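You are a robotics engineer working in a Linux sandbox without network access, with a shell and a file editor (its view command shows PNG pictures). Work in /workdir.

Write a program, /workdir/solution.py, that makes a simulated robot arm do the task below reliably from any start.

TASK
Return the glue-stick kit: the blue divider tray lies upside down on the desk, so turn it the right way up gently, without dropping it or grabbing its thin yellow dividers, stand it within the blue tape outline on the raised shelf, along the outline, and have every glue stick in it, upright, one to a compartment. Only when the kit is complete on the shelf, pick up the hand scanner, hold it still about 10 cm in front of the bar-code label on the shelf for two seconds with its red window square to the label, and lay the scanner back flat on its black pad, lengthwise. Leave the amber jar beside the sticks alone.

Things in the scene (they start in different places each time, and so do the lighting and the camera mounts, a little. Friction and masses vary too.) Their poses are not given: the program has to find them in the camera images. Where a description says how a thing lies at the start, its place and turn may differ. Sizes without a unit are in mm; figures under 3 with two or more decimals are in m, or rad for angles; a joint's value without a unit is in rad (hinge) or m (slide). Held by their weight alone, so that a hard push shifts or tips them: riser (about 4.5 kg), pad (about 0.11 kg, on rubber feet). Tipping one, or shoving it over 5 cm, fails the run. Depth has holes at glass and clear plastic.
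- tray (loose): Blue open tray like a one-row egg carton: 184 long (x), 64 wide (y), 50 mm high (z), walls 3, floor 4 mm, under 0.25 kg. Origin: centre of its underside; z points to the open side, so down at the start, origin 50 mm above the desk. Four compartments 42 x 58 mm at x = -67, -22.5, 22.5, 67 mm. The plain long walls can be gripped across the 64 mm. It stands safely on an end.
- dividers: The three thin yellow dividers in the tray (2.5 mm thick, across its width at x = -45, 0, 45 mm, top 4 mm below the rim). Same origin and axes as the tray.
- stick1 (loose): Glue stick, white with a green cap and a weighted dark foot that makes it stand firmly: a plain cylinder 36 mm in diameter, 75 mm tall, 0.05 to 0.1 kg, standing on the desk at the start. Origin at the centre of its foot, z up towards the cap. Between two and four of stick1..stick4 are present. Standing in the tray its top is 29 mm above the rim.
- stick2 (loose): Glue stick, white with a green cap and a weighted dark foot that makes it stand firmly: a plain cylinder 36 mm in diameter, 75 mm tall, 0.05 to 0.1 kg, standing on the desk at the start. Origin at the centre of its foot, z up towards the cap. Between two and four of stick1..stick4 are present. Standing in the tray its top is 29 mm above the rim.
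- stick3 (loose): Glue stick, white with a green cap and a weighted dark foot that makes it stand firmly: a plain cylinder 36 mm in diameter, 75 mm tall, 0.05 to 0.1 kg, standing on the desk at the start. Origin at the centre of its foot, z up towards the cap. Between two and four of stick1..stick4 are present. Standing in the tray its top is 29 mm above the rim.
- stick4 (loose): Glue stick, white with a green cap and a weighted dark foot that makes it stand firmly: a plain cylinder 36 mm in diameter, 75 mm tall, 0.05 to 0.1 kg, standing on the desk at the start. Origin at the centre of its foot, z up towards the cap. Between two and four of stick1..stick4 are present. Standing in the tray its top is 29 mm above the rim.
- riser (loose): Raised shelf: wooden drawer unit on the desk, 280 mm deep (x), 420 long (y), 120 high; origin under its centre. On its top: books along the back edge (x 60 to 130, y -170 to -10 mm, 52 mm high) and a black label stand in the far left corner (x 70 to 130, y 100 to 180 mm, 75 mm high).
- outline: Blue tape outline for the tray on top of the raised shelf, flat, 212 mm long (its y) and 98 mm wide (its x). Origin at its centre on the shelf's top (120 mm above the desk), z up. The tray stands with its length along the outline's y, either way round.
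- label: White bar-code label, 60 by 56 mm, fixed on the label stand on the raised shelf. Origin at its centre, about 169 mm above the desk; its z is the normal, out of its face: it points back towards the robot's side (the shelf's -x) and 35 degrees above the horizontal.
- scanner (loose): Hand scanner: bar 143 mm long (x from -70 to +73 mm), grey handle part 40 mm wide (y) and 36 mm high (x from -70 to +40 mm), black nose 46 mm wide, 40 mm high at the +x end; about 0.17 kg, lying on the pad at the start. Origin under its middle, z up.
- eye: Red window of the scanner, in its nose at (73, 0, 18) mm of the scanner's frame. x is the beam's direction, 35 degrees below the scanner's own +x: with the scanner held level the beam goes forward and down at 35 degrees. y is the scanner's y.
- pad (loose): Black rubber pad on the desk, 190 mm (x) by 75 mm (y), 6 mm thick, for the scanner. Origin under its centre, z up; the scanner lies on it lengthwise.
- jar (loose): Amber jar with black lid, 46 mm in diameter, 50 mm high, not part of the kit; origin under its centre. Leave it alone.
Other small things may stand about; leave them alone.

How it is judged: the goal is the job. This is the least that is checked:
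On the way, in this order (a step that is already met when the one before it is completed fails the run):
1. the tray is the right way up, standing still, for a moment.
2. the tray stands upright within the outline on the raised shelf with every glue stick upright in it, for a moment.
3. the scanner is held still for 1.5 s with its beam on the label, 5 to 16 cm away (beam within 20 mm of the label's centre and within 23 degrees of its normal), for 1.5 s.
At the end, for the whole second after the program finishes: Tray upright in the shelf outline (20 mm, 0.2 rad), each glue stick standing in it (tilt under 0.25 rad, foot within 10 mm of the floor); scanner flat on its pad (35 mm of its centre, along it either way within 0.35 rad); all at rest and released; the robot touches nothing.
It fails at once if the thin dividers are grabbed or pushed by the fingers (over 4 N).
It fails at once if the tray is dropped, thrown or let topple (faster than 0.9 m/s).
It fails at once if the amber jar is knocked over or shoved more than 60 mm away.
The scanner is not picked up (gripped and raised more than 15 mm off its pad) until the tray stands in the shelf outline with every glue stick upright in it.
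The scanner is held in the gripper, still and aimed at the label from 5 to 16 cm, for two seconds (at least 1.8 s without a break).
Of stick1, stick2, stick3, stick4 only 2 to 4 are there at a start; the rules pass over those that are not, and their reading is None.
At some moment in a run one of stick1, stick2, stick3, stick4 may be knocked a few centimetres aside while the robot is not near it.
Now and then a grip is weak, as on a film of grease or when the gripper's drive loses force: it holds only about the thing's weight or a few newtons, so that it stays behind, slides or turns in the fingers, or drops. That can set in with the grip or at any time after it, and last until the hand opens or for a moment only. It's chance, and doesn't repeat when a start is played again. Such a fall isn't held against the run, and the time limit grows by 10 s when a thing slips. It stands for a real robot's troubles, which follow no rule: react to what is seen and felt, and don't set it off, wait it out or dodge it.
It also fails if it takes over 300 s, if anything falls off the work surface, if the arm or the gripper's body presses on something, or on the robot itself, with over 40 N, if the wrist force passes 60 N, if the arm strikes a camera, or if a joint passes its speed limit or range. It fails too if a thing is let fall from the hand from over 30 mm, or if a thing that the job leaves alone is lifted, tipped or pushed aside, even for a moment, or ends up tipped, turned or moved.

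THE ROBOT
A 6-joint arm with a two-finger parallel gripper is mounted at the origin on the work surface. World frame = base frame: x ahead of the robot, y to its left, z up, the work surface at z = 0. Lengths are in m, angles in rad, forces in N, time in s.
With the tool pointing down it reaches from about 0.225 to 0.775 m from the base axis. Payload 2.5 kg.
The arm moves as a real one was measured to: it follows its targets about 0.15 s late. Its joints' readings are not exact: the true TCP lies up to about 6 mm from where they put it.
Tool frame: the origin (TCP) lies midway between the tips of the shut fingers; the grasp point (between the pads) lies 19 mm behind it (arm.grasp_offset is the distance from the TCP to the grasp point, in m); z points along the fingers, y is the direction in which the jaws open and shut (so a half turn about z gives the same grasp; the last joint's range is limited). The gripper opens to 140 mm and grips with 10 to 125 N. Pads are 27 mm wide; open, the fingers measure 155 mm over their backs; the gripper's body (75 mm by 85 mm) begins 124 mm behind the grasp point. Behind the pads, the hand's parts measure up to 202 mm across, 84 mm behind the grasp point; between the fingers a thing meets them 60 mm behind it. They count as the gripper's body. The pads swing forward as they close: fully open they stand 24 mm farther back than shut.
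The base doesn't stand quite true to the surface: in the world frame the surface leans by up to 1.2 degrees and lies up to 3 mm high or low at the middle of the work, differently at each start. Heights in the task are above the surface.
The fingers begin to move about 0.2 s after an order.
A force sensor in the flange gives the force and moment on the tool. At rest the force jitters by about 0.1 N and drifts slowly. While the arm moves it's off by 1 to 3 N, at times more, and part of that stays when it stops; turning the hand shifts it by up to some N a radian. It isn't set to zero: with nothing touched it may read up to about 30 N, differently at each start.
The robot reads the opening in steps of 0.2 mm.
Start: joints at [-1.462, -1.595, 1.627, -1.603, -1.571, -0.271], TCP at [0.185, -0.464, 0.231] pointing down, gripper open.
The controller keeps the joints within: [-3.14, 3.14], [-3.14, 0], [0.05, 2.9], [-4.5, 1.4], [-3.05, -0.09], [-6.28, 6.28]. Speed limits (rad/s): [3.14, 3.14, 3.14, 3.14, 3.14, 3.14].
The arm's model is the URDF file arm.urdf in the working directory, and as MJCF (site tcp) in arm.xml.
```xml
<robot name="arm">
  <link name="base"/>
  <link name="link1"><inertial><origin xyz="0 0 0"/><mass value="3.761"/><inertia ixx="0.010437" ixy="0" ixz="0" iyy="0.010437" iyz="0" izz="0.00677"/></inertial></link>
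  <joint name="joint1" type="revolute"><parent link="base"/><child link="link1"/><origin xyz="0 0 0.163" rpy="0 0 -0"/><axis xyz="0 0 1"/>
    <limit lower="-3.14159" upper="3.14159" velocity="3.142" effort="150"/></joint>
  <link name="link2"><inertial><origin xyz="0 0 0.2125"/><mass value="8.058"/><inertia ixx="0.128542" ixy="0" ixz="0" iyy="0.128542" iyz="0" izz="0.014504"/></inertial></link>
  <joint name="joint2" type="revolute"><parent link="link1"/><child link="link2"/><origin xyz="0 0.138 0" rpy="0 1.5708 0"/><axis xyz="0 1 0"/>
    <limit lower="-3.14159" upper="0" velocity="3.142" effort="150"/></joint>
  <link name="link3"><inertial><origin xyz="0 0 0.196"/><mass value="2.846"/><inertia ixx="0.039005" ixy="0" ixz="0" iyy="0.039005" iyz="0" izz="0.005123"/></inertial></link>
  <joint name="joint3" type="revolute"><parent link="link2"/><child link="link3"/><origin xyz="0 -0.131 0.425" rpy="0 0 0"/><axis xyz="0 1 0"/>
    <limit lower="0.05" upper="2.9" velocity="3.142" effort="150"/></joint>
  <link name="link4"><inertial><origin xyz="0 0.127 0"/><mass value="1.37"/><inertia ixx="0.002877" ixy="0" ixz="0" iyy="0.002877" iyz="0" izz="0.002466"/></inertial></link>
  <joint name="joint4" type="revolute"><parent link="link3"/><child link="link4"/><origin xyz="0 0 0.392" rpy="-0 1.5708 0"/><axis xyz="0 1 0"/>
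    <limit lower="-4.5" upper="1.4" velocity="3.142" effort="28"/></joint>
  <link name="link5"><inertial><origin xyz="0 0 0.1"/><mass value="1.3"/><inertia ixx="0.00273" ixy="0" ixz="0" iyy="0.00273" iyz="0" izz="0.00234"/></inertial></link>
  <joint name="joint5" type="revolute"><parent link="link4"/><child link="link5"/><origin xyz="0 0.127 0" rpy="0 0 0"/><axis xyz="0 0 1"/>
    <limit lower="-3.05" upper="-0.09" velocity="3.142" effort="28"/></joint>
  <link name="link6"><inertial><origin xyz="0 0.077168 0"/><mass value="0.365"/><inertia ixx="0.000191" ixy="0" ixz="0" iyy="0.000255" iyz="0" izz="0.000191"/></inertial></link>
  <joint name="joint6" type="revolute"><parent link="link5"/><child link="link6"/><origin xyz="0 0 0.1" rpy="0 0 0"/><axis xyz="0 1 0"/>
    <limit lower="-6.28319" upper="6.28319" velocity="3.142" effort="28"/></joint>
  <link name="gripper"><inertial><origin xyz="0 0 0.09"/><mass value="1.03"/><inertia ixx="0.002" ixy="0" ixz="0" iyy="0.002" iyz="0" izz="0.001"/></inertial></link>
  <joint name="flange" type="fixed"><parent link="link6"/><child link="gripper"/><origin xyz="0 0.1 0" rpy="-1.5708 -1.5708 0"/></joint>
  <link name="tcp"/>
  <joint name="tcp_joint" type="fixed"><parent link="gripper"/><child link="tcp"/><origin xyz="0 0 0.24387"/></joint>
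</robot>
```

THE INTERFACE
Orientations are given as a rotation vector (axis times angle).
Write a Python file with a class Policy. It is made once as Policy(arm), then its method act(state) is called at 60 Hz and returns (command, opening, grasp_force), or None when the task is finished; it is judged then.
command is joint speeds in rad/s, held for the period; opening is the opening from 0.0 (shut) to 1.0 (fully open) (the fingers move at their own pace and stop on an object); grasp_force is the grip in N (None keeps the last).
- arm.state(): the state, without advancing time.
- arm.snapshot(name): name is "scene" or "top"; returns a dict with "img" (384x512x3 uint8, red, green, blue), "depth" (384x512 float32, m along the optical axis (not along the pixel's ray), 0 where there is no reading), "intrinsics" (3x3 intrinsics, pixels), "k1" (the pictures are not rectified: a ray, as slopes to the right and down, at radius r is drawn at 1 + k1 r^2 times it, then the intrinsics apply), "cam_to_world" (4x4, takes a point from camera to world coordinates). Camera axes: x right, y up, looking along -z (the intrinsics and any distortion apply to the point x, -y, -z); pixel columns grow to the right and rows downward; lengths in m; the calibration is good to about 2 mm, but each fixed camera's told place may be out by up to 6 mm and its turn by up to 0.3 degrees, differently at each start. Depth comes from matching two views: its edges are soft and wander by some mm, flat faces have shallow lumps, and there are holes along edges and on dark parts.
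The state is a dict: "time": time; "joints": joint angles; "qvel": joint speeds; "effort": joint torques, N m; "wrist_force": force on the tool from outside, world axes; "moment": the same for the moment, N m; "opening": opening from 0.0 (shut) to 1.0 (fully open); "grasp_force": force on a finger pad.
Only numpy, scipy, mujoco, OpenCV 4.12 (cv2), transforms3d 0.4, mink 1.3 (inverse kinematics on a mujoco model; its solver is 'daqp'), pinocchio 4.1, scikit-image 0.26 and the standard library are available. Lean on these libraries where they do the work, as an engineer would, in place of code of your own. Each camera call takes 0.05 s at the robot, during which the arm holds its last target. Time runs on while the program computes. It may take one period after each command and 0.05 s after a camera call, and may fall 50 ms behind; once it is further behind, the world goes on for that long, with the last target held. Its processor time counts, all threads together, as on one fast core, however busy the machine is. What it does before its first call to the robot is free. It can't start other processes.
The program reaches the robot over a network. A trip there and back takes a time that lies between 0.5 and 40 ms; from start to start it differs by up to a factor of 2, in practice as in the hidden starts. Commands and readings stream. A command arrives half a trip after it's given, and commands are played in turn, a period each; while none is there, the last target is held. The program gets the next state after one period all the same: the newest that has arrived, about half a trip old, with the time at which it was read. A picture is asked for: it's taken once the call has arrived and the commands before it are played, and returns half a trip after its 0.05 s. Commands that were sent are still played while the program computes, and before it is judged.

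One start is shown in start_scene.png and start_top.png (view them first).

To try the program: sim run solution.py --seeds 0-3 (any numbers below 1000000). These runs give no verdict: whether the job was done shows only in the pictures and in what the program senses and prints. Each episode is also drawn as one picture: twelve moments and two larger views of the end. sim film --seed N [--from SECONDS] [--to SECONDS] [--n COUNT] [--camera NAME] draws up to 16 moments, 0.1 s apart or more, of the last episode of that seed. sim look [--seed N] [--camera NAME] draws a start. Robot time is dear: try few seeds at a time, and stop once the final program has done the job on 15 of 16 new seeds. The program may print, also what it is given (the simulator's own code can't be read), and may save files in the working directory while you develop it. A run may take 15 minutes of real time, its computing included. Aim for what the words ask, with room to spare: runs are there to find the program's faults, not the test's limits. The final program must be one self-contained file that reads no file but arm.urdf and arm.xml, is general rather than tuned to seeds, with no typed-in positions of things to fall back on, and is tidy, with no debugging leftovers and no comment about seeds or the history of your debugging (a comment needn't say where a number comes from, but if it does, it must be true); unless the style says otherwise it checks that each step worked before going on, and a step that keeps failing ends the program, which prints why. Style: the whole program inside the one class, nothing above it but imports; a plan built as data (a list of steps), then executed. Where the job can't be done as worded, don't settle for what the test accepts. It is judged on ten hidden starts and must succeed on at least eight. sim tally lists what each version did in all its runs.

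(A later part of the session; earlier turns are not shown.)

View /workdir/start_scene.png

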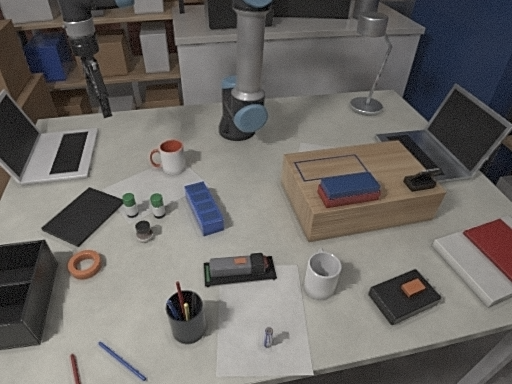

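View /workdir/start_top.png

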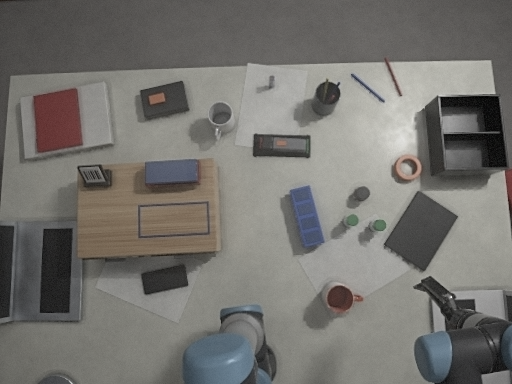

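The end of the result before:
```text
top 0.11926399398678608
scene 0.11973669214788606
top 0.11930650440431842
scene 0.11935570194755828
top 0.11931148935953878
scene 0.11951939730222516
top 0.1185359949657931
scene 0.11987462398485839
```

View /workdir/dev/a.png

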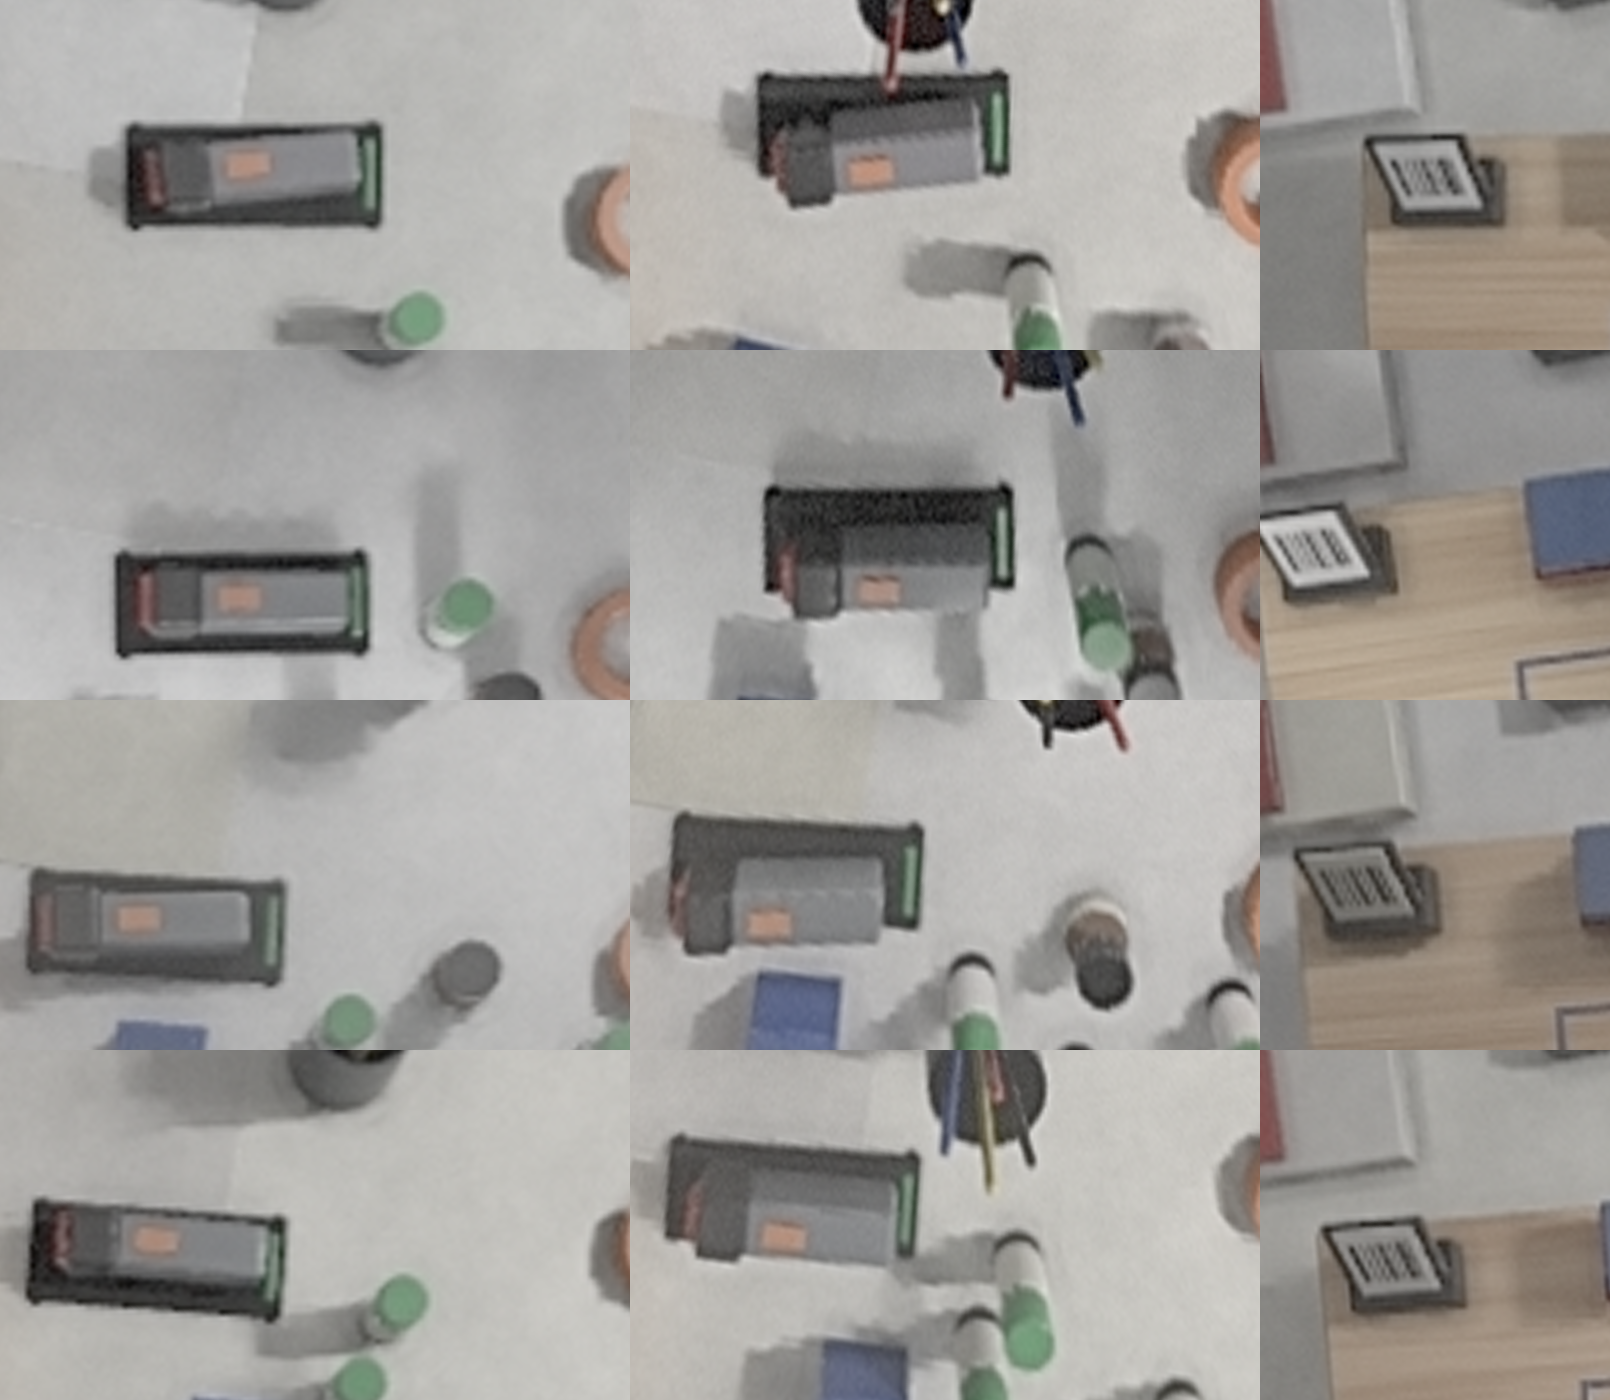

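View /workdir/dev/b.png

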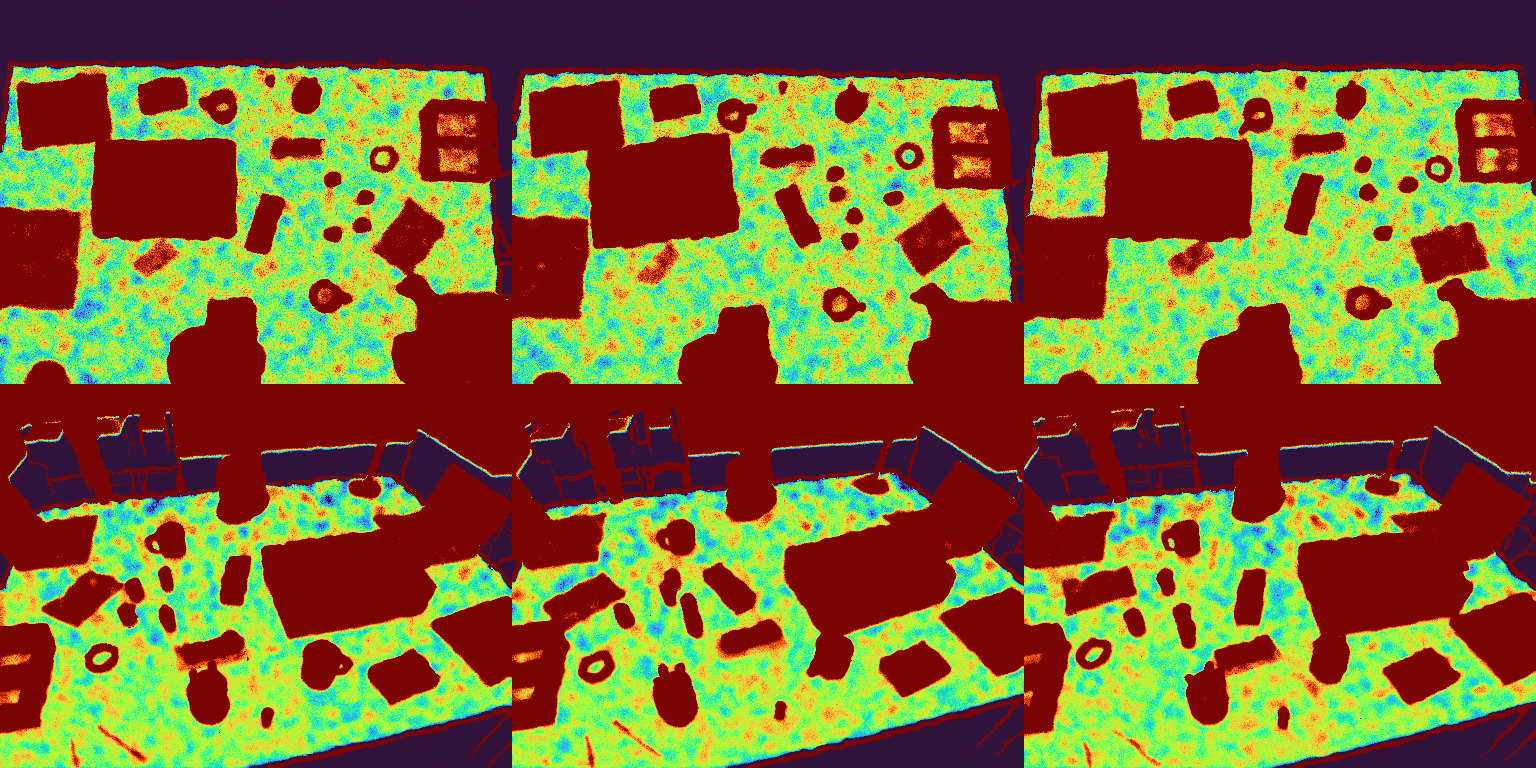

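```bash
cd /workdir; cat > dev/exp1.py <<'E'
import numpy as np, pickle, time, mujoco, mink
from scipy.spatial.transform import Rotation as R
from scipy.interpolate import CubicSpline
class Policy:
    def __init__(s, arm):
        s.arm=arm; s.m=mujoco.MjModel.from_xml_path('arm.xml'); s.c=mink.Configuration(s.m)
        s.task=mink.FrameTask('tcp','site',1.,.3); s.lim=[mink.ConfigurationLimit(s.m)]
        s.st=arm.state(); s.q=s.st['joints'].copy(); s.o=1.;s.f=20; s.log=[];s.snaps=[];s.g=s.run();s.tag=''
    def fk(s,q): s.c.update(q); return s.c.get_transform_frame_to_world('tcp','site').as_matrix()
    def ik(s,T,q):
        s.c.update(q); s.task.set_target(mink.SE3.from_matrix(T))
        for i in range(40):
            if np.abs(s.task.compute_error(s.c)).max()<1e-5: break
            v=mink.solve_ik(s.c,[s.task],1.,'daqp',1e-6,limits=s.lim); v*=min(1,.4/abs(v).max()); s.c.integrate_inplace(v,1.)
        return s.c.q.copy()
    def go(s,q,T):
        q0=s.q.copy();n=int(T*60)
        for i in range(1,n+1):
            u=i/n; yield q0+(q-q0)*u**3*(10-15*u+6*u*u)
    def wait(s,T):
        for i in range(int(T*60)): yield s.q
    def pose(s,p,yaw,tilt=0):
        T=np.eye(4);T[:3,3]=p;T[:3,:3]=(R.from_euler('z',yaw)*R.from_euler('y',tilt)*R.from_euler('x',np.pi)).as_matrix();return T
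    def snap(s): s.snaps.append((s.st,{n:s.arm.snapshot(n) for n in('top','scene')}))
    def run(s):
        print(s.fk(s.q))
        t=time.process_time();q=s.ik(s.pose([.45,-.1,.3],0),s.q+[1,0,0,0,0,0]);print('ik',time.process_time()-t,q)
        s.tag='big';yield from s.go(q,1.8);yield from s.wait(.6)
        for o in(1,.65,.3,0):
            s.tag='grip';s.o=o;yield from s.wait(.9);s.snap()
        s.tag='over';yield from s.go(s.ik(s.pose([.45,.15,.15],np.pi/2),s.q),1.5);yield from s.wait(.5)
        for v in(.02,.01):
            s.tag='touch%g'%v;T=s.fk(s.q);f0=s.st['wrist_force'].copy()
            for i in range(400):
                T[2,3]-=v/60;yield s.ik(T,s.q)
                if s.st['wrist_force'][2]-f0[2]>4:break
            s.tag='hit%g'%v;T[2,3]=s.fk(s.st['joints'])[2,3]+.001
            yield from s.go(s.ik(T,s.q),.08);yield from s.wait(.6);s.snap()
            T[2,3]+=.012;s.tag='up';yield from s.go(s.ik(T,s.q),.5);yield from s.wait(.4)
        s.o=.65
        for t in(.785,-.785):
            s.tag='tilt';yield from s.go(s.ik(s.pose([.45,.2,.2],np.pi/2,t),s.q),2);yield from s.wait(.5);s.snap();print(s.q)
        pickle.dump((s.log,s.snaps),open('data/exp1.pkl','wb'))
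    def act(s,st):
        s.st=st
        try:q=next(s.g)
        except StopIteration:return None
        v=(q-s.q)*60;s.q=q.copy();s.log.append((s.tag,st,q.copy(),s.o,s.fk(st['joints'])[:3,3],s.fk(q)[:3,3]));return v,s.o,s.f
E
time sim run dev/exp1.py --seeds 0
cat > dev/e1.py <<'E'
exec(open('dev/u.py').read())
log,sn=pickle.load(open('data/exp1.pkl','rb'))
for i,(tag,st,q,o,p,pc) in enumerate(log):
    near=any(l[0].startswith('hit') for l in log[i:i+8]) and any(l[0].startswith('touch') for l in log[max(i-22,0):i+1])
    if i%9==0 or near: print(tag,'%.3f'%st['time'],'dq%.4f'%abs(q-st['joints']).max(),'o %.2f %.3f'%(o,st['opening']),'z %.4f %.4f'%(p[2],pc[2]),st['wrist_force'].round(1),st['moment'].round(2),round(st['grasp_force'],1))
r=[]
for n,sl in(('scene',np.s_[0:200,150:350]),('top',np.s_[110:310,110:310])):
    r.append(np.hstack([cv2.resize(s[1][n]['img'][sl][...,::-1],None,fx=2.5,fy=2.5,interpolation=cv2.INTER_CUBIC) for s in sn[:4]]))
r.append(np.hstack([cv2.resize(s[1][n]['img'][...,::-1],(500,375)) for s in (sn[4],sn[6]) for n in('top','scene')]))
cv2.imwrite('dev/a.png',np.vstack(r))
E
python3 dev/e1.py
```

View /workdir/dev/a.png

```text
seed 0: ran (21.0 s)
  peaks (forces smoothed over 0.04 s; joint_speed as a share of its limit): {'wrist_N': 25.33, 'joint_speed': 0.4}
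  printed:
    [[ 3.70745874e-01 -9.28734352e-01 -7.46079944e-06  1.85373965e-01]
     [-9.28734352e-01 -3.70745874e-01  1.89201715e-06 -4.64374819e-01]
     [-4.52324193e-06  6.22764319e-06 -1.00000000e+00  2.31192724e-01]
     [ 0.00000000e+00  0.00000000e+00  0.00000000e+00  1.00000000e+00]]
    ik 0.0 [-0.51361423 -1.68054914  1.53093918 -1.42119191 -1.57079312 -0.51361056]
    [ 0.56380762 -1.22589951  1.41222186 -1.26665581 -2.21108401 -0.84140652]
    [-0.39632852 -1.66191542  1.93838583 -1.47912421 -0.86052746 -2.10499945]
seed 0 drawn, picture: /workdir/pics/film_13_0.png
1 run
big 0.000 dq0.0000 o 1.00 0.999 z 0.2312 0.2312 [  4.1   7.2 -12. ] [ 0.23 -0.02  0.06] 0.0
big 0.150 dq0.0061 o 1.00 0.999 z 0.2312 0.2317 [  3.7   7.3 -11.9] [0.22 0.02 0.07] 0.0
big 0.300 dq0.0299 o 1.00 0.999 z 0.2318 0.2341 [  1.8   6.2 -11.6] [0.14 0.13 0.05] 0.0
big 0.450 dq0.0652 o 1.00 0.999 z 0.2343 0.2392 [  2.3   6.6 -11.5] [0.12 0.16 0.06] 0.0
big 0.600 dq0.1017 o 1.00 0.999 z 0.2393 0.2469 [  0.1   5.9 -12.2] [0.09 0.14 0.06] 0.0
big 0.750 dq0.1311 o 1.00 0.999 z 0.2469 0.2566 [ -2.3   4.7 -11.1] [0.08 0.13 0.05] 0.0
big 0.900 dq0.1475 o 1.00 0.999 z 0.2564 0.2673 [ -1.1   4.9 -12.9] [0.08 0.07 0.06] 0.0
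big 1.050 dq0.1481 o 1.00 0.999 z 0.2670 0.2777 [ -0.8   6.4 -12. ] [0.08 0.04 0.06] 0.0
big 1.200 dq0.1327 o 1.00 0.999 z 0.2773 0.2868 [ -0.2   7.5 -13.1] [0.13 0.04 0.05] 0.0
big 1.350 dq0.1041 o 1.00 0.999 z 0.2863 0.2937 [ -4.2   6.9 -14.9] [0.15 0.09 0.06] 0.0
big 1.500 dq0.0677 o 1.00 0.999 z 0.2933 0.2980 [ -3.6   6.9 -12.2] [0.2  0.13 0.06] 0.0
big 1.650 dq0.0318 o 1.00 0.999 z 0.2976 0.2998 [ -3.8   5.6 -11.8] [0.15 0.13 0.05] 0.0
big 1.800 dq0.0076 o 1.00 0.999 z 0.2995 0.3000 [ -5.2   3.7 -12.4] [0.07 0.17 0.06] 0.0
big 1.950 dq0.0010 o 1.00 0.999 z 0.3000 0.3000 [ -4.2   3.7 -12.7] [0.02 0.17 0.06] 0.0
big 2.100 dq0.0001 o 1.00 0.999 z 0.3000 0.3000 [ -4.9   3.5 -13. ] [0.01 0.18 0.06] 0.0
big 2.250 dq0.0000 o 1.00 0.999 z 0.3000 0.3000 [ -5.    3.8 -13.2] [-0.    0.18  0.06] 0.0
grip 2.400 dq0.0000 o 1.00 0.999 z 0.3000 0.3000 [ -4.9   3.9 -13.1] [0.   0.18 0.06] 0.0
grip 2.550 dq0.0000 o 1.00 0.999 z 0.3000 0.3000 [ -4.9   3.6 -13.4] [0.01 0.18 0.05] 0.0
grip 2.700 dq0.0000 o 1.00 0.999 z 0.3000 0.3000 [ -4.8   3.8 -13.3] [0.01 0.18 0.06] 0.0
grip 2.850 dq0.0000 o 1.00 0.999 z 0.3000 0.3000 [ -5.1   3.6 -13.3] [0.01 0.18 0.05] 0.0
grip 3.000 dq0.0000 o 1.00 0.999 z 0.3000 0.3000 [ -4.8   3.4 -13.2] [0.01 0.18 0.05] 0.0
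grip 3.150 dq0.0000 o 1.00 0.999 z 0.3000 0.3000 [ -4.7   3.7 -13.5] [0.01 0.18 0.06] 0.0
grip 3.300 dq0.0000 o 0.65 0.999 z 0.3000 0.3000 [ -4.8   3.7 -13.3] [0.01 0.18 0.06] 0.0
grip 3.550 dq0.0000 o 0.65 0.999 z 0.3000 0.3000 [ -4.8   3.6 -13.1] [0.01 0.18 0.05] 0.0
grip 3.700 dq0.0000 o 0.65 0.841 z 0.3000 0.3000 [ -4.9   3.7 -13.6] [-0.    0.17  0.06] 0.0
grip 3.850 dq0.0000 o 0.65 0.651 z 0.3000 0.3000 [ -5.    3.6 -13.3] [0.   0.18 0.05] 0.0
grip 4.000 dq0.0000 o 0.65 0.649 z 0.3000 0.3000 [ -5.1   3.7 -13.4] [0.   0.18 0.06] 0.0
grip 4.150 dq0.0000 o 0.65 0.649 z 0.3000 0.3000 [ -5.1   3.9 -13.1] [0.01 0.18 0.05] 0.0
grip 4.300 dq0.0000 o 0.30 0.649 z 0.3000 0.3000 [ -4.9   3.7 -13.2] [0.   0.17 0.06] 0.0
grip 4.550 dq0.0000 o 0.30 0.649 z 0.3000 0.3000 [ -4.8   3.7 -13.1] [0.   0.18 0.05] 0.0
grip 4.700 dq0.0000 o 0.30 0.491 z 0.3000 0.3000 [ -5.    3.8 -13.4] [0.   0.17 0.06] 0.0
grip 4.850 dq0.0000 o 0.30 0.301 z 0.3000 0.3000 [ -4.9   3.4 -13.3] [0.   0.18 0.05] 0.0
grip 5.000 dq0.0000 o 0.30 0.301 z 0.3000 0.3000 [ -5.1   3.7 -13.2] [0.01 0.18 0.06] 0.0
grip 5.150 dq0.0000 o 0.30 0.301 z 0.3000 0.3000 [ -5.1   3.7 -13.3] [0.01 0.18 0.06] 0.0
grip 5.300 dq0.0000 o 0.00 0.301 z 0.3000 0.3000 [ -4.9   3.7 -13.4] [-0.    0.18  0.06] 0.0
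grip 5.558 dq0.0000 o 0.00 0.301 z 0.3000 0.3000 [ -4.9   3.6 -13.2] [-0.    0.18  0.06] 0.0
grip 5.708 dq0.0000 o 0.00 0.141 z 0.3000 0.3000 [ -4.9   3.5 -13.2] [-0.    0.18  0.06] 0.0
grip 5.858 dq0.0000 o 0.00 0.000 z 0.3000 0.3000 [ -4.9   3.7 -13.2] [0.   0.18 0.05] 0.0
grip 6.008 dq0.0000 o 0.00 0.000 z 0.3000 0.3000 [ -5.1   3.6 -13.2] [-0.    0.18  0.06] 0.0
grip 6.158 dq0.0000 o 0.00 0.000 z 0.3000 0.3000 [ -4.9   3.6 -13.3] [0.   0.17 0.06] 0.0
over 6.308 dq0.0000 o 0.00 0.000 z 0.3000 0.3000 [ -5.1   3.6 -13.4] [-0.    0.18  0.05] 0.0
over 6.558 dq0.0110 o 0.00 0.000 z 0.2999 0.2983 [ -5.6   2.8 -13.2] [-0.02  0.2   0.06] 0.0
over 6.708 dq0.0515 o 0.00 0.000 z 0.2977 0.2900 [ -4.3   2.7 -11. ] [-0.07  0.21  0.06] 0.0
over 6.858 dq0.1071 o 0.00 0.000 z 0.2892 0.2733 [-5.2  1.2 -9.8] [-0.12  0.22  0.06] 0.0
over 7.008 dq0.1575 o 0.00 0.000 z 0.2728 0.2494 [ -6.4  -0.5 -10.6] [-0.2   0.18  0.05] 0.0
over 7.158 dq0.1874 o 0.00 0.000 z 0.2494 0.2216 [-4.9  1.2 -8.4] [-0.21  0.11  0.06] 0.0
over 7.308 dq0.1889 o 0.00 0.000 z 0.2223 0.1944 [ -5.3  -2.7 -11.7] [-0.21  0.06  0.07] 0.0
over 7.458 dq0.1615 o 0.00 0.000 z 0.1956 0.1720 [ -5.4  -2.6 -11.8] [-0.18  0.03  0.07] 0.0
over 7.608 dq0.1122 o 0.00 0.000 z 0.1735 0.1573 [ -4.7  -6.4 -13.7] [-0.17  0.03  0.09] 0.0
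over 7.758 dq0.0558 o 0.00 0.000 z 0.1588 0.1509 [ -3.6  -6.6 -11.4] [-0.18 -0.01  0.08] 0.0
over 7.908 dq0.0144 o 0.00 0.000 z 0.1520 0.1500 [ -2.3  -6.7 -11.7] [-0.22 -0.07  0.09] 0.0
over 8.058 dq0.0022 o 0.00 0.000 z 0.1503 0.1500 [ -1.8  -8.2 -12.2] [-0.29 -0.08  0.08] 0.0
over 8.208 dq0.0003 o 0.00 0.000 z 0.1500 0.1500 [ -2.2  -8.4 -11.6] [-0.3  -0.07  0.09] 0.0
over 8.358 dq0.0001 o 0.00 0.000 z 0.1500 0.1500 [ -2.2  -8.8 -11.7] [-0.31 -0.06  0.09] 0.0
touch0.02 8.508 dq0.0055 o 0.00 0.000 z 0.1498 0.1477 [ -2.1  -8.  -11.6] [-0.3  -0.08  0.09] 0.0
touch0.02 8.658 dq0.0078 o 0.00 0.000 z 0.1476 0.1447 [ -2.7  -9.3 -12.3] [-0.31 -0.05  0.09] 0.0
touch0.02 8.808 dq0.0082 o 0.00 0.000 z 0.1447 0.1417 [ -2.2  -8.3 -12.2] [-0.3  -0.07  0.08] 0.0
touch0.02 8.958 dq0.0083 o 0.00 0.000 z 0.1417 0.1387 [ -2.9  -9.3 -11.7] [-0.32 -0.04  0.1 ] 0.0
touch0.02 9.108 dq0.0083 o 0.00 0.000 z 0.1387 0.1357 [ -3.1  -8.9 -12.1] [-0.32 -0.05  0.09] 0.0
touch0.02 9.258 dq0.0083 o 0.00 0.000 z 0.1357 0.1327 [ -2.6  -8.5 -11.1] [-0.3  -0.05  0.09] 0.0
touch0.02 9.408 dq0.0083 o 0.00 0.000 z 0.1327 0.1297 [ -2.9  -8.4 -11.5] [-0.3  -0.06  0.08] 0.0
touch0.02 9.558 dq0.0083 o 0.00 0.000 z 0.1297 0.1267 [ -2.2  -8.6 -12. ] [-0.31 -0.06  0.09] 0.0
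touch0.02 9.608 dq0.0083 o 0.00 0.000 z 0.1287 0.1257 [ -2.   -9.  -11.2] [-0.32 -0.05  0.09] 0.0
touch0.02 9.625 dq0.0084 o 0.00 0.000 z 0.1284 0.1253 [ -1.7  -8.4 -11.4] [-0.3  -0.06  0.09] 0.0
touch0.02 9.642 dq0.0084 o 0.00 0.000 z 0.1281 0.1250 [ -1.8  -9.4 -11.5] [-0.32 -0.06  0.09] 0.0
touch0.02 9.658 dq0.0084 o 0.00 0.000 z 0.1277 0.1247 [ -2.4  -9.5 -11.5] [-0.33 -0.05  0.1 ] 0.0
touch0.02 9.675 dq0.0084 o 0.00 0.000 z 0.1274 0.1243 [ -2.5  -9.6 -11.1] [-0.33 -0.05  0.1 ] 0.0
touch0.02 9.692 dq0.0084 o 0.00 0.000 z 0.1271 0.1240 [ -2.2  -9.1 -11.9] [-0.33 -0.05  0.09] 0.0
touch0.02 9.708 dq0.0084 o 0.00 0.000 z 0.1267 0.1237 [ -2.7  -9.  -12.3] [-0.33 -0.06  0.1 ] 0.0
hit0.02 9.725 dq0.0064 o 0.00 0.000 z 0.1264 0.1241 [-3.5 -9.3 -5.4] [-0.33  0.1   0.09] 4.8
hit0.02 9.742 dq0.0014 o 0.00 -0.000 z 0.1262 0.1255 [ -9.  -10.    8.1] [-0.48  2.24  0.14] 10.0
hit0.02 9.758 dq0.0033 o 0.00 0.000 z 0.1262 0.1270 [-12.3 -10.5  14.9] [-0.62  3.53  0.14] 13.4
hit0.02 9.775 dq0.0048 o 0.00 0.000 z 0.1261 0.1274 [-14.3 -10.7  18.1] [-0.71  4.1   0.14] 15.0
hit0.02 9.792 dq0.0051 o 0.00 0.000 z 0.1262 0.1274 [-14.2 -10.5  16.7] [-0.7   4.04  0.14] 14.4
hit0.02 9.808 dq0.0050 o 0.00 0.000 z 0.1262 0.1274 [-11.6 -10.6   9.9] [-0.65  3.15  0.14] 10.8
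hit0.02 9.825 dq0.0045 o 0.00 0.000 z 0.1263 0.1274 [ -8.1 -10.    1.4] [-0.55  2.06  0.14] 6.6
hit0.02 9.842 dq0.0041 o 0.00 -0.000 z 0.1264 0.1274 [-5.9 -9.6 -4.7] [-0.47  1.19  0.12] 3.4
hit0.02 9.858 dq0.0036 o 0.00 -0.000 z 0.1265 0.1274 [-4.1 -9.1 -9.4] [-0.39  0.47  0.11] 1.2
hit0.02 9.875 dq0.0032 o 0.00 -0.000 z 0.1266 0.1274 [ -2.8  -8.8 -11.5] [-0.34  0.08  0.1 ] 0.2
hit0.02 9.892 dq0.0028 o 0.00 -0.000 z 0.1266 0.1274 [ -2.7  -9.1 -11.7] [-0.32 -0.06  0.09] 0.0
hit0.02 9.908 dq0.0024 o 0.00 -0.000 z 0.1267 0.1274 [ -2.4  -8.8 -11.5] [-0.32 -0.06  0.1 ] 0.0
hit0.02 9.925 dq0.0020 o 0.00 -0.000 z 0.1268 0.1274 [ -2.1  -8.9 -11.4] [-0.33 -0.05  0.09] 0.0
hit0.02 9.942 dq0.0017 o 0.00 -0.000 z 0.1269 0.1274 [ -2.3  -8.7 -11.5] [-0.33 -0.05  0.1 ] 0.0
hit0.02 9.958 dq0.0014 o 0.00 -0.000 z 0.1270 0.1274 [ -2.5  -9.2 -11.4] [-0.33 -0.05  0.1 ] 0.0
hit0.02 9.975 dq0.0012 o 0.00 -0.000 z 0.1271 0.1274 [ -2.8  -9.1 -11.4] [-0.34 -0.06  0.1 ] 0.0
hit0.02 9.992 dq0.0009 o 0.00 -0.000 z 0.1272 0.1274 [ -2.7  -9.  -11.6] [-0.33 -0.05  0.09] 0.0
hit0.02 10.008 dq0.0008 o 0.00 -0.000 z 0.1272 0.1274 [ -2.8  -9.1 -11.8] [-0.33 -0.05  0.09] 0.0
hit0.02 10.025 dq0.0006 o 0.00 -0.000 z 0.1272 0.1274 [ -2.8  -8.9 -12.2] [-0.32 -0.04  0.1 ] 0.0
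hit0.02 10.042 dq0.0005 o 0.00 -0.000 z 0.1273 0.1274 [ -2.9  -8.9 -11.7] [-0.32 -0.04  0.1 ] 0.0
hit0.02 10.058 dq0.0004 o 0.00 -0.000 z 0.1273 0.1274 [ -2.4  -8.6 -11.6] [-0.32 -0.05  0.1 ] 0.0
hit0.02 10.075 dq0.0004 o 0.00 -0.000 z 0.1273 0.1274 [ -2.8  -8.8 -11.6] [-0.33 -0.05  0.1 ] 0.0
hit0.02 10.158 dq0.0001 o 0.00 -0.000 z 0.1274 0.1274 [ -2.4  -8.5 -11.6] [-0.31 -0.05  0.08] 0.0
hit0.02 10.308 dq0.0000 o 0.00 -0.000 z 0.1274 0.1274 [ -2.4  -8.9 -11.8] [-0.32 -0.06  0.09] 0.0
up 10.558 dq0.0011 o 0.00 -0.000 z 0.1274 0.1278 [ -2.6  -8.7 -11.5] [-0.31 -0.06  0.09] 0.0
up 10.708 dq0.0115 o 0.00 -0.000 z 0.1283 0.1327 [ -2.3  -8.9 -11.7] [-0.31 -0.06  0.09] 0.0
up 10.858 dq0.0148 o 0.00 -0.000 z 0.1328 0.1384 [ -2.9  -8.4 -12.5] [-0.28 -0.06  0.08] 0.0
up 11.008 dq0.0048 o 0.00 -0.000 z 0.1377 0.1394 [ -2.1  -8.5 -13.1] [-0.3  -0.09  0.09] 0.0
up 11.158 dq0.0008 o 0.00 -0.000 z 0.1392 0.1394 [ -3.1  -8.5 -13.3] [-0.31 -0.06  0.09] 0.0
up 11.308 dq0.0001 o 0.00 -0.000 z 0.1394 0.1394 [ -3.2  -8.7 -13.5] [-0.32 -0.05  0.09] 0.0
touch0.01 11.458 dq0.0021 o 0.00 -0.000 z 0.1394 0.1386 [ -2.8  -8.8 -13.4] [-0.32 -0.05  0.09] 0.0
touch0.01 11.608 dq0.0038 o 0.00 -0.000 z 0.1385 0.1371 [ -3.1  -8.4 -12.7] [-0.29 -0.05  0.09] 0.0
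touch0.01 11.758 dq0.0041 o 0.00 -0.000 z 0.1371 0.1356 [ -2.4  -8.8 -12. ] [-0.31 -0.06  0.09] 0.0
touch0.01 11.908 dq0.0041 o 0.00 -0.000 z 0.1356 0.1341 [ -1.5  -8.4 -12. ] [-0.3  -0.09  0.08] 0.0
touch0.01 12.058 dq0.0042 o 0.00 -0.000 z 0.1341 0.1326 [ -2.   -8.1 -12.7] [-0.3  -0.07  0.09] 0.0
touch0.01 12.208 dq0.0042 o 0.00 -0.000 z 0.1326 0.1311 [ -2.4  -8.5 -12. ] [-0.3  -0.07  0.08] 0.0
touch0.01 12.358 dq0.0042 o 0.00 -0.000 z 0.1311 0.1296 [ -2.6  -7.6 -11.8] [-0.28 -0.04  0.08] 0.0
touch0.01 12.508 dq0.0042 o 0.00 -0.000 z 0.1296 0.1281 [ -1.9  -7.6 -12. ] [-0.29 -0.08  0.09] 0.0
touch0.01 12.658 dq0.0042 o 0.00 -0.000 z 0.1281 0.1266 [ -1.8  -8.2 -11.6] [-0.29 -0.07  0.08] 0.0
touch0.01 12.708 dq0.0042 o 0.00 -0.000 z 0.1276 0.1261 [ -2.1  -8.3 -11.7] [-0.29 -0.07  0.08] 0.0
touch0.01 12.725 dq0.0042 o 0.00 -0.000 z 0.1275 0.1259 [ -2.2  -8.  -11.7] [-0.29 -0.07  0.09] 0.0
touch0.01 12.742 dq0.0042 o 0.00 -0.000 z 0.1273 0.1258 [ -2.2  -8.1 -11.5] [-0.28 -0.06  0.08] 0.0
touch0.01 12.758 dq0.0042 o 0.00 -0.000 z 0.1271 0.1256 [ -2.3  -7.8 -11.4] [-0.28 -0.06  0.08] 0.0
touch0.01 12.775 dq0.0042 o 0.00 -0.000 z 0.1270 0.1254 [ -2.   -7.5 -12.1] [-0.28 -0.08  0.08] 0.0
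touch0.01 12.792 dq0.0042 o 0.00 -0.000 z 0.1268 0.1253 [ -2.   -7.5 -12. ] [-0.28 -0.08  0.08] 0.0
touch0.01 12.808 dq0.0042 o 0.00 -0.000 z 0.1266 0.1251 [ -1.7  -7.3 -11.9] [-0.28 -0.09  0.08] 0.0
hit0.01 12.825 dq0.0031 o 0.00 -0.000 z 0.1265 0.1253 [-2.1 -8.1 -8.2] [-0.28 -0.    0.09] 2.3
hit0.01 12.842 dq0.0001 o 0.00 -0.000 z 0.1264 0.1263 [-4.8 -8.6 -2.3] [-0.37  0.92  0.11] 4.7
hit0.01 12.858 dq0.0029 o 0.00 -0.000 z 0.1263 0.1272 [-6.4 -8.9  0.6] [-0.42  1.49  0.12] 6.2
hit0.01 12.875 dq0.0038 o 0.00 -0.000 z 0.1263 0.1275 [-7.4 -8.9  2.6] [-0.46  1.8   0.12] 7.1
hit0.01 12.892 dq0.0040 o 0.00 -0.000 z 0.1263 0.1275 [-7.2 -9.2  1.6] [-0.46  1.74  0.13] 6.7
hit0.01 12.908 dq0.0038 o 0.00 -0.000 z 0.1264 0.1275 [-5.9 -9.1 -2.7] [-0.43  1.28  0.12] 4.6
hit0.01 12.925 dq0.0034 o 0.00 -0.000 z 0.1265 0.1275 [-3.9 -8.8 -7.8] [-0.37  0.59  0.1 ] 2.0
hit0.01 12.942 dq0.0031 o 0.00 -0.000 z 0.1265 0.1275 [ -2.7  -8.7 -10.8] [-0.34  0.19  0.1 ] 0.5
hit0.01 12.958 dq0.0027 o 0.00 -0.000 z 0.1266 0.1275 [ -1.7  -8.6 -11.6] [-0.3  -0.08  0.09] 0.0
hit0.01 12.975 dq0.0024 o 0.00 -0.000 z 0.1267 0.1275 [ -1.6  -8.7 -11.7] [-0.31 -0.08  0.09] 0.0
hit0.01 12.992 dq0.0020 o 0.00 -0.000 z 0.1268 0.1275 [ -1.9  -8.9 -11.6] [-0.31 -0.08  0.09] 0.0
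hit0.01 13.008 dq0.0017 o 0.00 -0.000 z 0.1269 0.1275 [ -1.5  -8.8 -11.6] [-0.31 -0.09  0.09] 0.0
hit0.01 13.025 dq0.0014 o 0.00 -0.000 z 0.1270 0.1275 [ -1.8  -9.  -11.8] [-0.31 -0.07  0.09] 0.0
hit0.01 13.042 dq0.0012 o 0.00 -0.000 z 0.1271 0.1275 [ -1.7  -8.6 -11.6] [-0.31 -0.08  0.09] 0.0
hit0.01 13.058 dq0.0010 o 0.00 -0.000 z 0.1272 0.1275 [ -1.7  -8.5 -11.8] [-0.31 -0.09  0.08] 0.0
hit0.01 13.075 dq0.0008 o 0.00 -0.000 z 0.1272 0.1275 [ -1.5  -8.4 -11.9] [-0.31 -0.08  0.08] 0.0
hit0.01 13.092 dq0.0006 o 0.00 -0.000 z 0.1273 0.1275 [ -1.8  -8.2 -11.8] [-0.3  -0.08  0.08] 0.0
hit0.01 13.108 dq0.0005 o 0.00 -0.000 z 0.1273 0.1275 [ -1.7  -8.2 -11.9] [-0.29 -0.08  0.09] 0.0
hit0.01 13.125 dq0.0005 o 0.00 -0.000 z 0.1273 0.1275 [ -1.9  -8.4 -11.6] [-0.3  -0.08  0.09] 0.0
hit0.01 13.142 dq0.0004 o 0.00 -0.000 z 0.1274 0.1275 [ -1.7  -8.5 -11.7] [-0.3  -0.08  0.08] 0.0
hit0.01 13.158 dq0.0004 o 0.00 -0.000 z 0.1274 0.1275 [ -1.8  -8.4 -11.7] [-0.3  -0.08  0.08] 0.0
hit0.01 13.175 dq0.0003 o 0.00 -0.000 z 0.1274 0.1275 [ -1.9  -8.3 -11.8] [-0.29 -0.08  0.08] 0.0
hit0.01 13.258 dq0.0001 o 0.00 -0.000 z 0.1274 0.1275 [ -1.8  -8.5 -11.9] [-0.3  -0.07  0.08] 0.0
hit0.01 13.408 dq0.0000 o 0.00 -0.000 z 0.1275 0.1275 [ -2.1  -8.7 -11.9] [-0.31 -0.07  0.08] 0.0
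up 13.658 dq0.0011 o 0.00 -0.000 z 0.1275 0.1279 [ -1.9  -8.6 -11.8] [-0.31 -0.07  0.09] 0.0
up 13.808 dq0.0115 o 0.00 -0.000 z 0.1283 0.1327 [ -2.6  -8.5 -12.1] [-0.3  -0.07  0.09] 0.0
up 13.958 dq0.0148 o 0.00 -0.000 z 0.1329 0.1384 [ -4.3  -8.2 -11.7] [-0.29 -0.04  0.09] 0.0
up 14.108 dq0.0048 o 0.00 -0.000 z 0.1378 0.1395 [ -2.6  -8.1 -12. ] [-0.3  -0.05  0.09] 0.0
up 14.258 dq0.0008 o 0.00 -0.000 z 0.1392 0.1395 [ -2.7  -8.3 -12.7] [-0.3  -0.06  0.09] 0.0
up 14.408 dq0.0001 o 0.00 -0.000 z 0.1394 0.1395 [ -2.7  -8.4 -12.6] [-0.31 -0.06  0.09] 0.0
tilt 14.558 dq0.0005 o 0.65 -0.000 z 0.1395 0.1395 [ -2.6  -8.7 -12.4] [-0.31 -0.05  0.09] 0.0
tilt 14.708 dq0.0079 o 0.65 0.017 z 0.1394 0.1394 [ -2.6  -8.5 -12.8] [-0.31 -0.06  0.09] 0.0
tilt 14.858 dq0.0246 o 0.65 0.278 z 0.1393 0.1392 [ -2.8  -9.1 -12.7] [-0.32 -0.08  0.09] 0.0
tilt 15.008 dq0.0463 o 0.65 0.546 z 0.1392 0.1396 [ -2.8  -9.1 -12.1] [-0.26 -0.12  0.1 ] 0.0
tilt 15.158 dq0.0678 o 0.65 0.649 z 0.1396 0.1414 [ -3.2  -8.8 -12. ] [-0.18 -0.18  0.11] 0.0
tilt 15.308 dq0.0854 o 0.65 0.649 z 0.1414 0.1457 [ -2.9  -9.1 -11.6] [ 0.01 -0.26  0.11] 0.0
tilt 15.458 dq0.0962 o 0.65 0.649 z 0.1457 0.1532 [-2.2 -7.7 -9.5] [ 0.26 -0.28  0.1 ] 0.0
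tilt 15.608 dq0.0986 o 0.65 0.649 z 0.1530 0.1632 [-1.  -8.2 -8.8] [ 0.54 -0.33  0.08] 0.0
tilt 15.758 dq0.0924 o 0.65 0.649 z 0.1628 0.1744 [-0.9 -7.5 -9.5] [ 0.8  -0.32  0.06] 0.0
tilt 15.908 dq0.0783 o 0.65 0.649 z 0.1738 0.1848 [-1.9 -6.4 -9.1] [ 1.01 -0.23  0.04] 0.0
tilt 16.058 dq0.0584 o 0.65 0.649 z 0.1841 0.1930 [-1.5 -7.5 -7.6] [ 1.2  -0.17  0.03] 0.0
tilt 16.208 dq0.0362 o 0.65 0.649 z 0.1921 0.1979 [-2.6 -7.8 -7.8] [ 1.3  -0.08  0.01] 0.0
tilt 16.358 dq0.0160 o 0.65 0.649 z 0.1972 0.1998 [-2.5 -7.7 -7.5] [ 1.35 -0.03  0.  ] 0.0
tilt 16.508 dq0.0037 o 0.65 0.649 z 0.1994 0.2000 [-1.7 -6.4 -7.4] [ 1.39 -0.05  0.03] 0.0
tilt 16.658 dq0.0005 o 0.65 0.649 z 0.1999 0.2000 [-2.5 -6.8 -7.3] [ 1.37 -0.03  0.01] 0.0
tilt 16.808 dq0.0001 o 0.65 0.649 z 0.2000 0.2000 [-2.7 -6.6 -7.7] [ 1.38 -0.03  0.01] 0.0
tilt 16.958 dq0.0000 o 0.65 0.649 z 0.2000 0.2000 [-2.5 -6.9 -7.6] [ 1.37 -0.03  0.01] 0.0
tilt 17.217 dq0.0035 o 0.65 0.649 z 0.2000 0.1994 [-2.4 -6.9 -7.7] [ 1.37 -0.03  0.01] 0.0
tilt 17.367 dq0.0245 o 0.65 0.649 z 0.1990 0.1950 [-2.1 -7.1 -7.3] [ 1.37 -0.05  0.02] 0.0
tilt 17.517 dq0.0614 o 0.65 0.649 z 0.1943 0.1850 [-2.  -4.5 -8.4] [ 1.37 -0.12  0.02] 0.0
tilt 17.667 dq0.1045 o 0.65 0.649 z 0.1843 0.1705 [-3.2 -4.8 -6.6] [ 1.26 -0.26  0.04] 0.0
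tilt 17.817 dq0.1446 o 0.65 0.649 z 0.1700 0.1550 [-1.4 -7.2 -6.8] [ 1.05 -0.5   0.07] 0.0
tilt 17.967 dq0.1749 o 0.65 0.649 z 0.1549 0.1438 [-1.4 -5.3 -6.1] [ 0.68 -0.77  0.13] 0.0
tilt 18.117 dq0.1907 o 0.65 0.649 z 0.1438 0.1407 [-1.4 -7.7 -9.7] [ 0.19 -0.96  0.17] 0.0
tilt 18.267 dq0.1897 o 0.65 0.649 z 0.1407 0.1472 [ -2.2  -9.4 -11.7] [-0.38 -1.02  0.21] 0.0
tilt 18.417 dq0.1722 o 0.65 0.649 z 0.1467 0.1607 [ -5.   -8.1 -11.4] [-0.91 -0.89  0.23] 0.0
tilt 18.567 dq0.1404 o 0.65 0.649 z 0.1598 0.1765 [ -4.   -6.6 -13.4] [-1.34 -0.73  0.18] 0.0
tilt 18.717 dq0.0994 o 0.65 0.649 z 0.1753 0.1898 [ -3.4  -6.7 -15.7] [-1.67 -0.46  0.2 ] 0.0
tilt 18.867 dq0.0564 o 0.65 0.649 z 0.1884 0.1975 [ -3.5  -5.2 -17.4] [-1.85 -0.3   0.15] 0.0
tilt 19.017 dq0.0209 o 0.65 0.649 z 0.1964 0.1999 [ -2.8  -6.9 -17.7] [-1.92 -0.18  0.13] 0.0
tilt 19.167 dq0.0039 o 0.65 0.649 z 0.1993 0.2000 [ -3.   -5.1 -17.3] [-1.92 -0.13  0.12] 0.0
tilt 19.317 dq0.0006 o 0.65 0.649 z 0.1999 0.2000 [ -3.1  -5.1 -17.9] [-1.93 -0.12  0.13] 0.0
tilt 19.467 dq0.0001 o 0.65 0.649 z 0.2000 0.2000 [ -3.3  -5.2 -17.9] [-1.94 -0.12  0.13] 0.0

real	0m36.834s
user	0m0.032s
sys	0m0.012s
```

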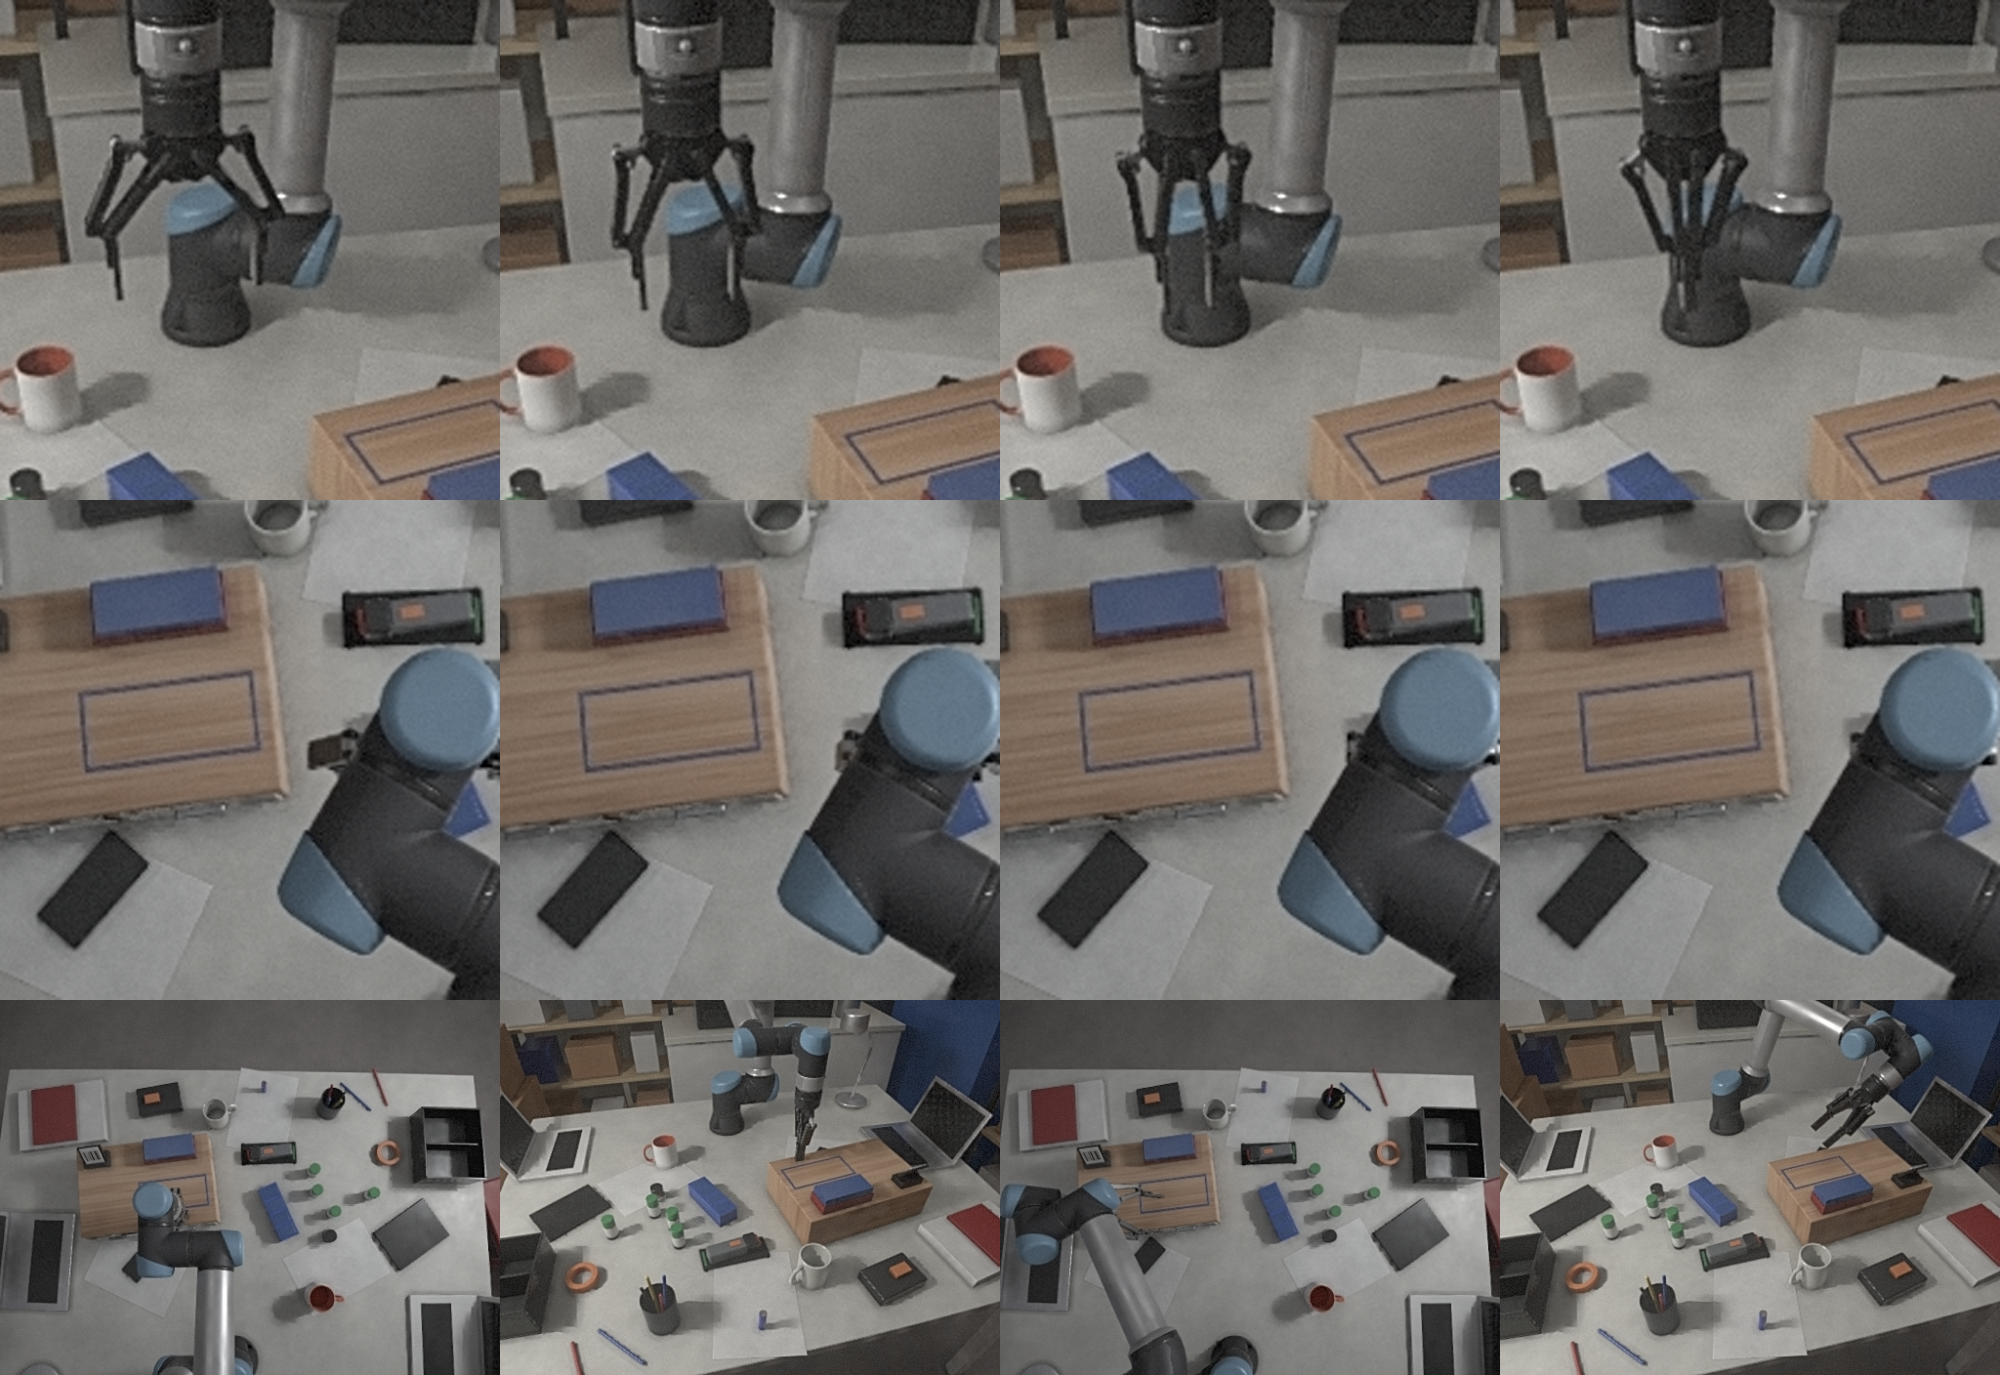

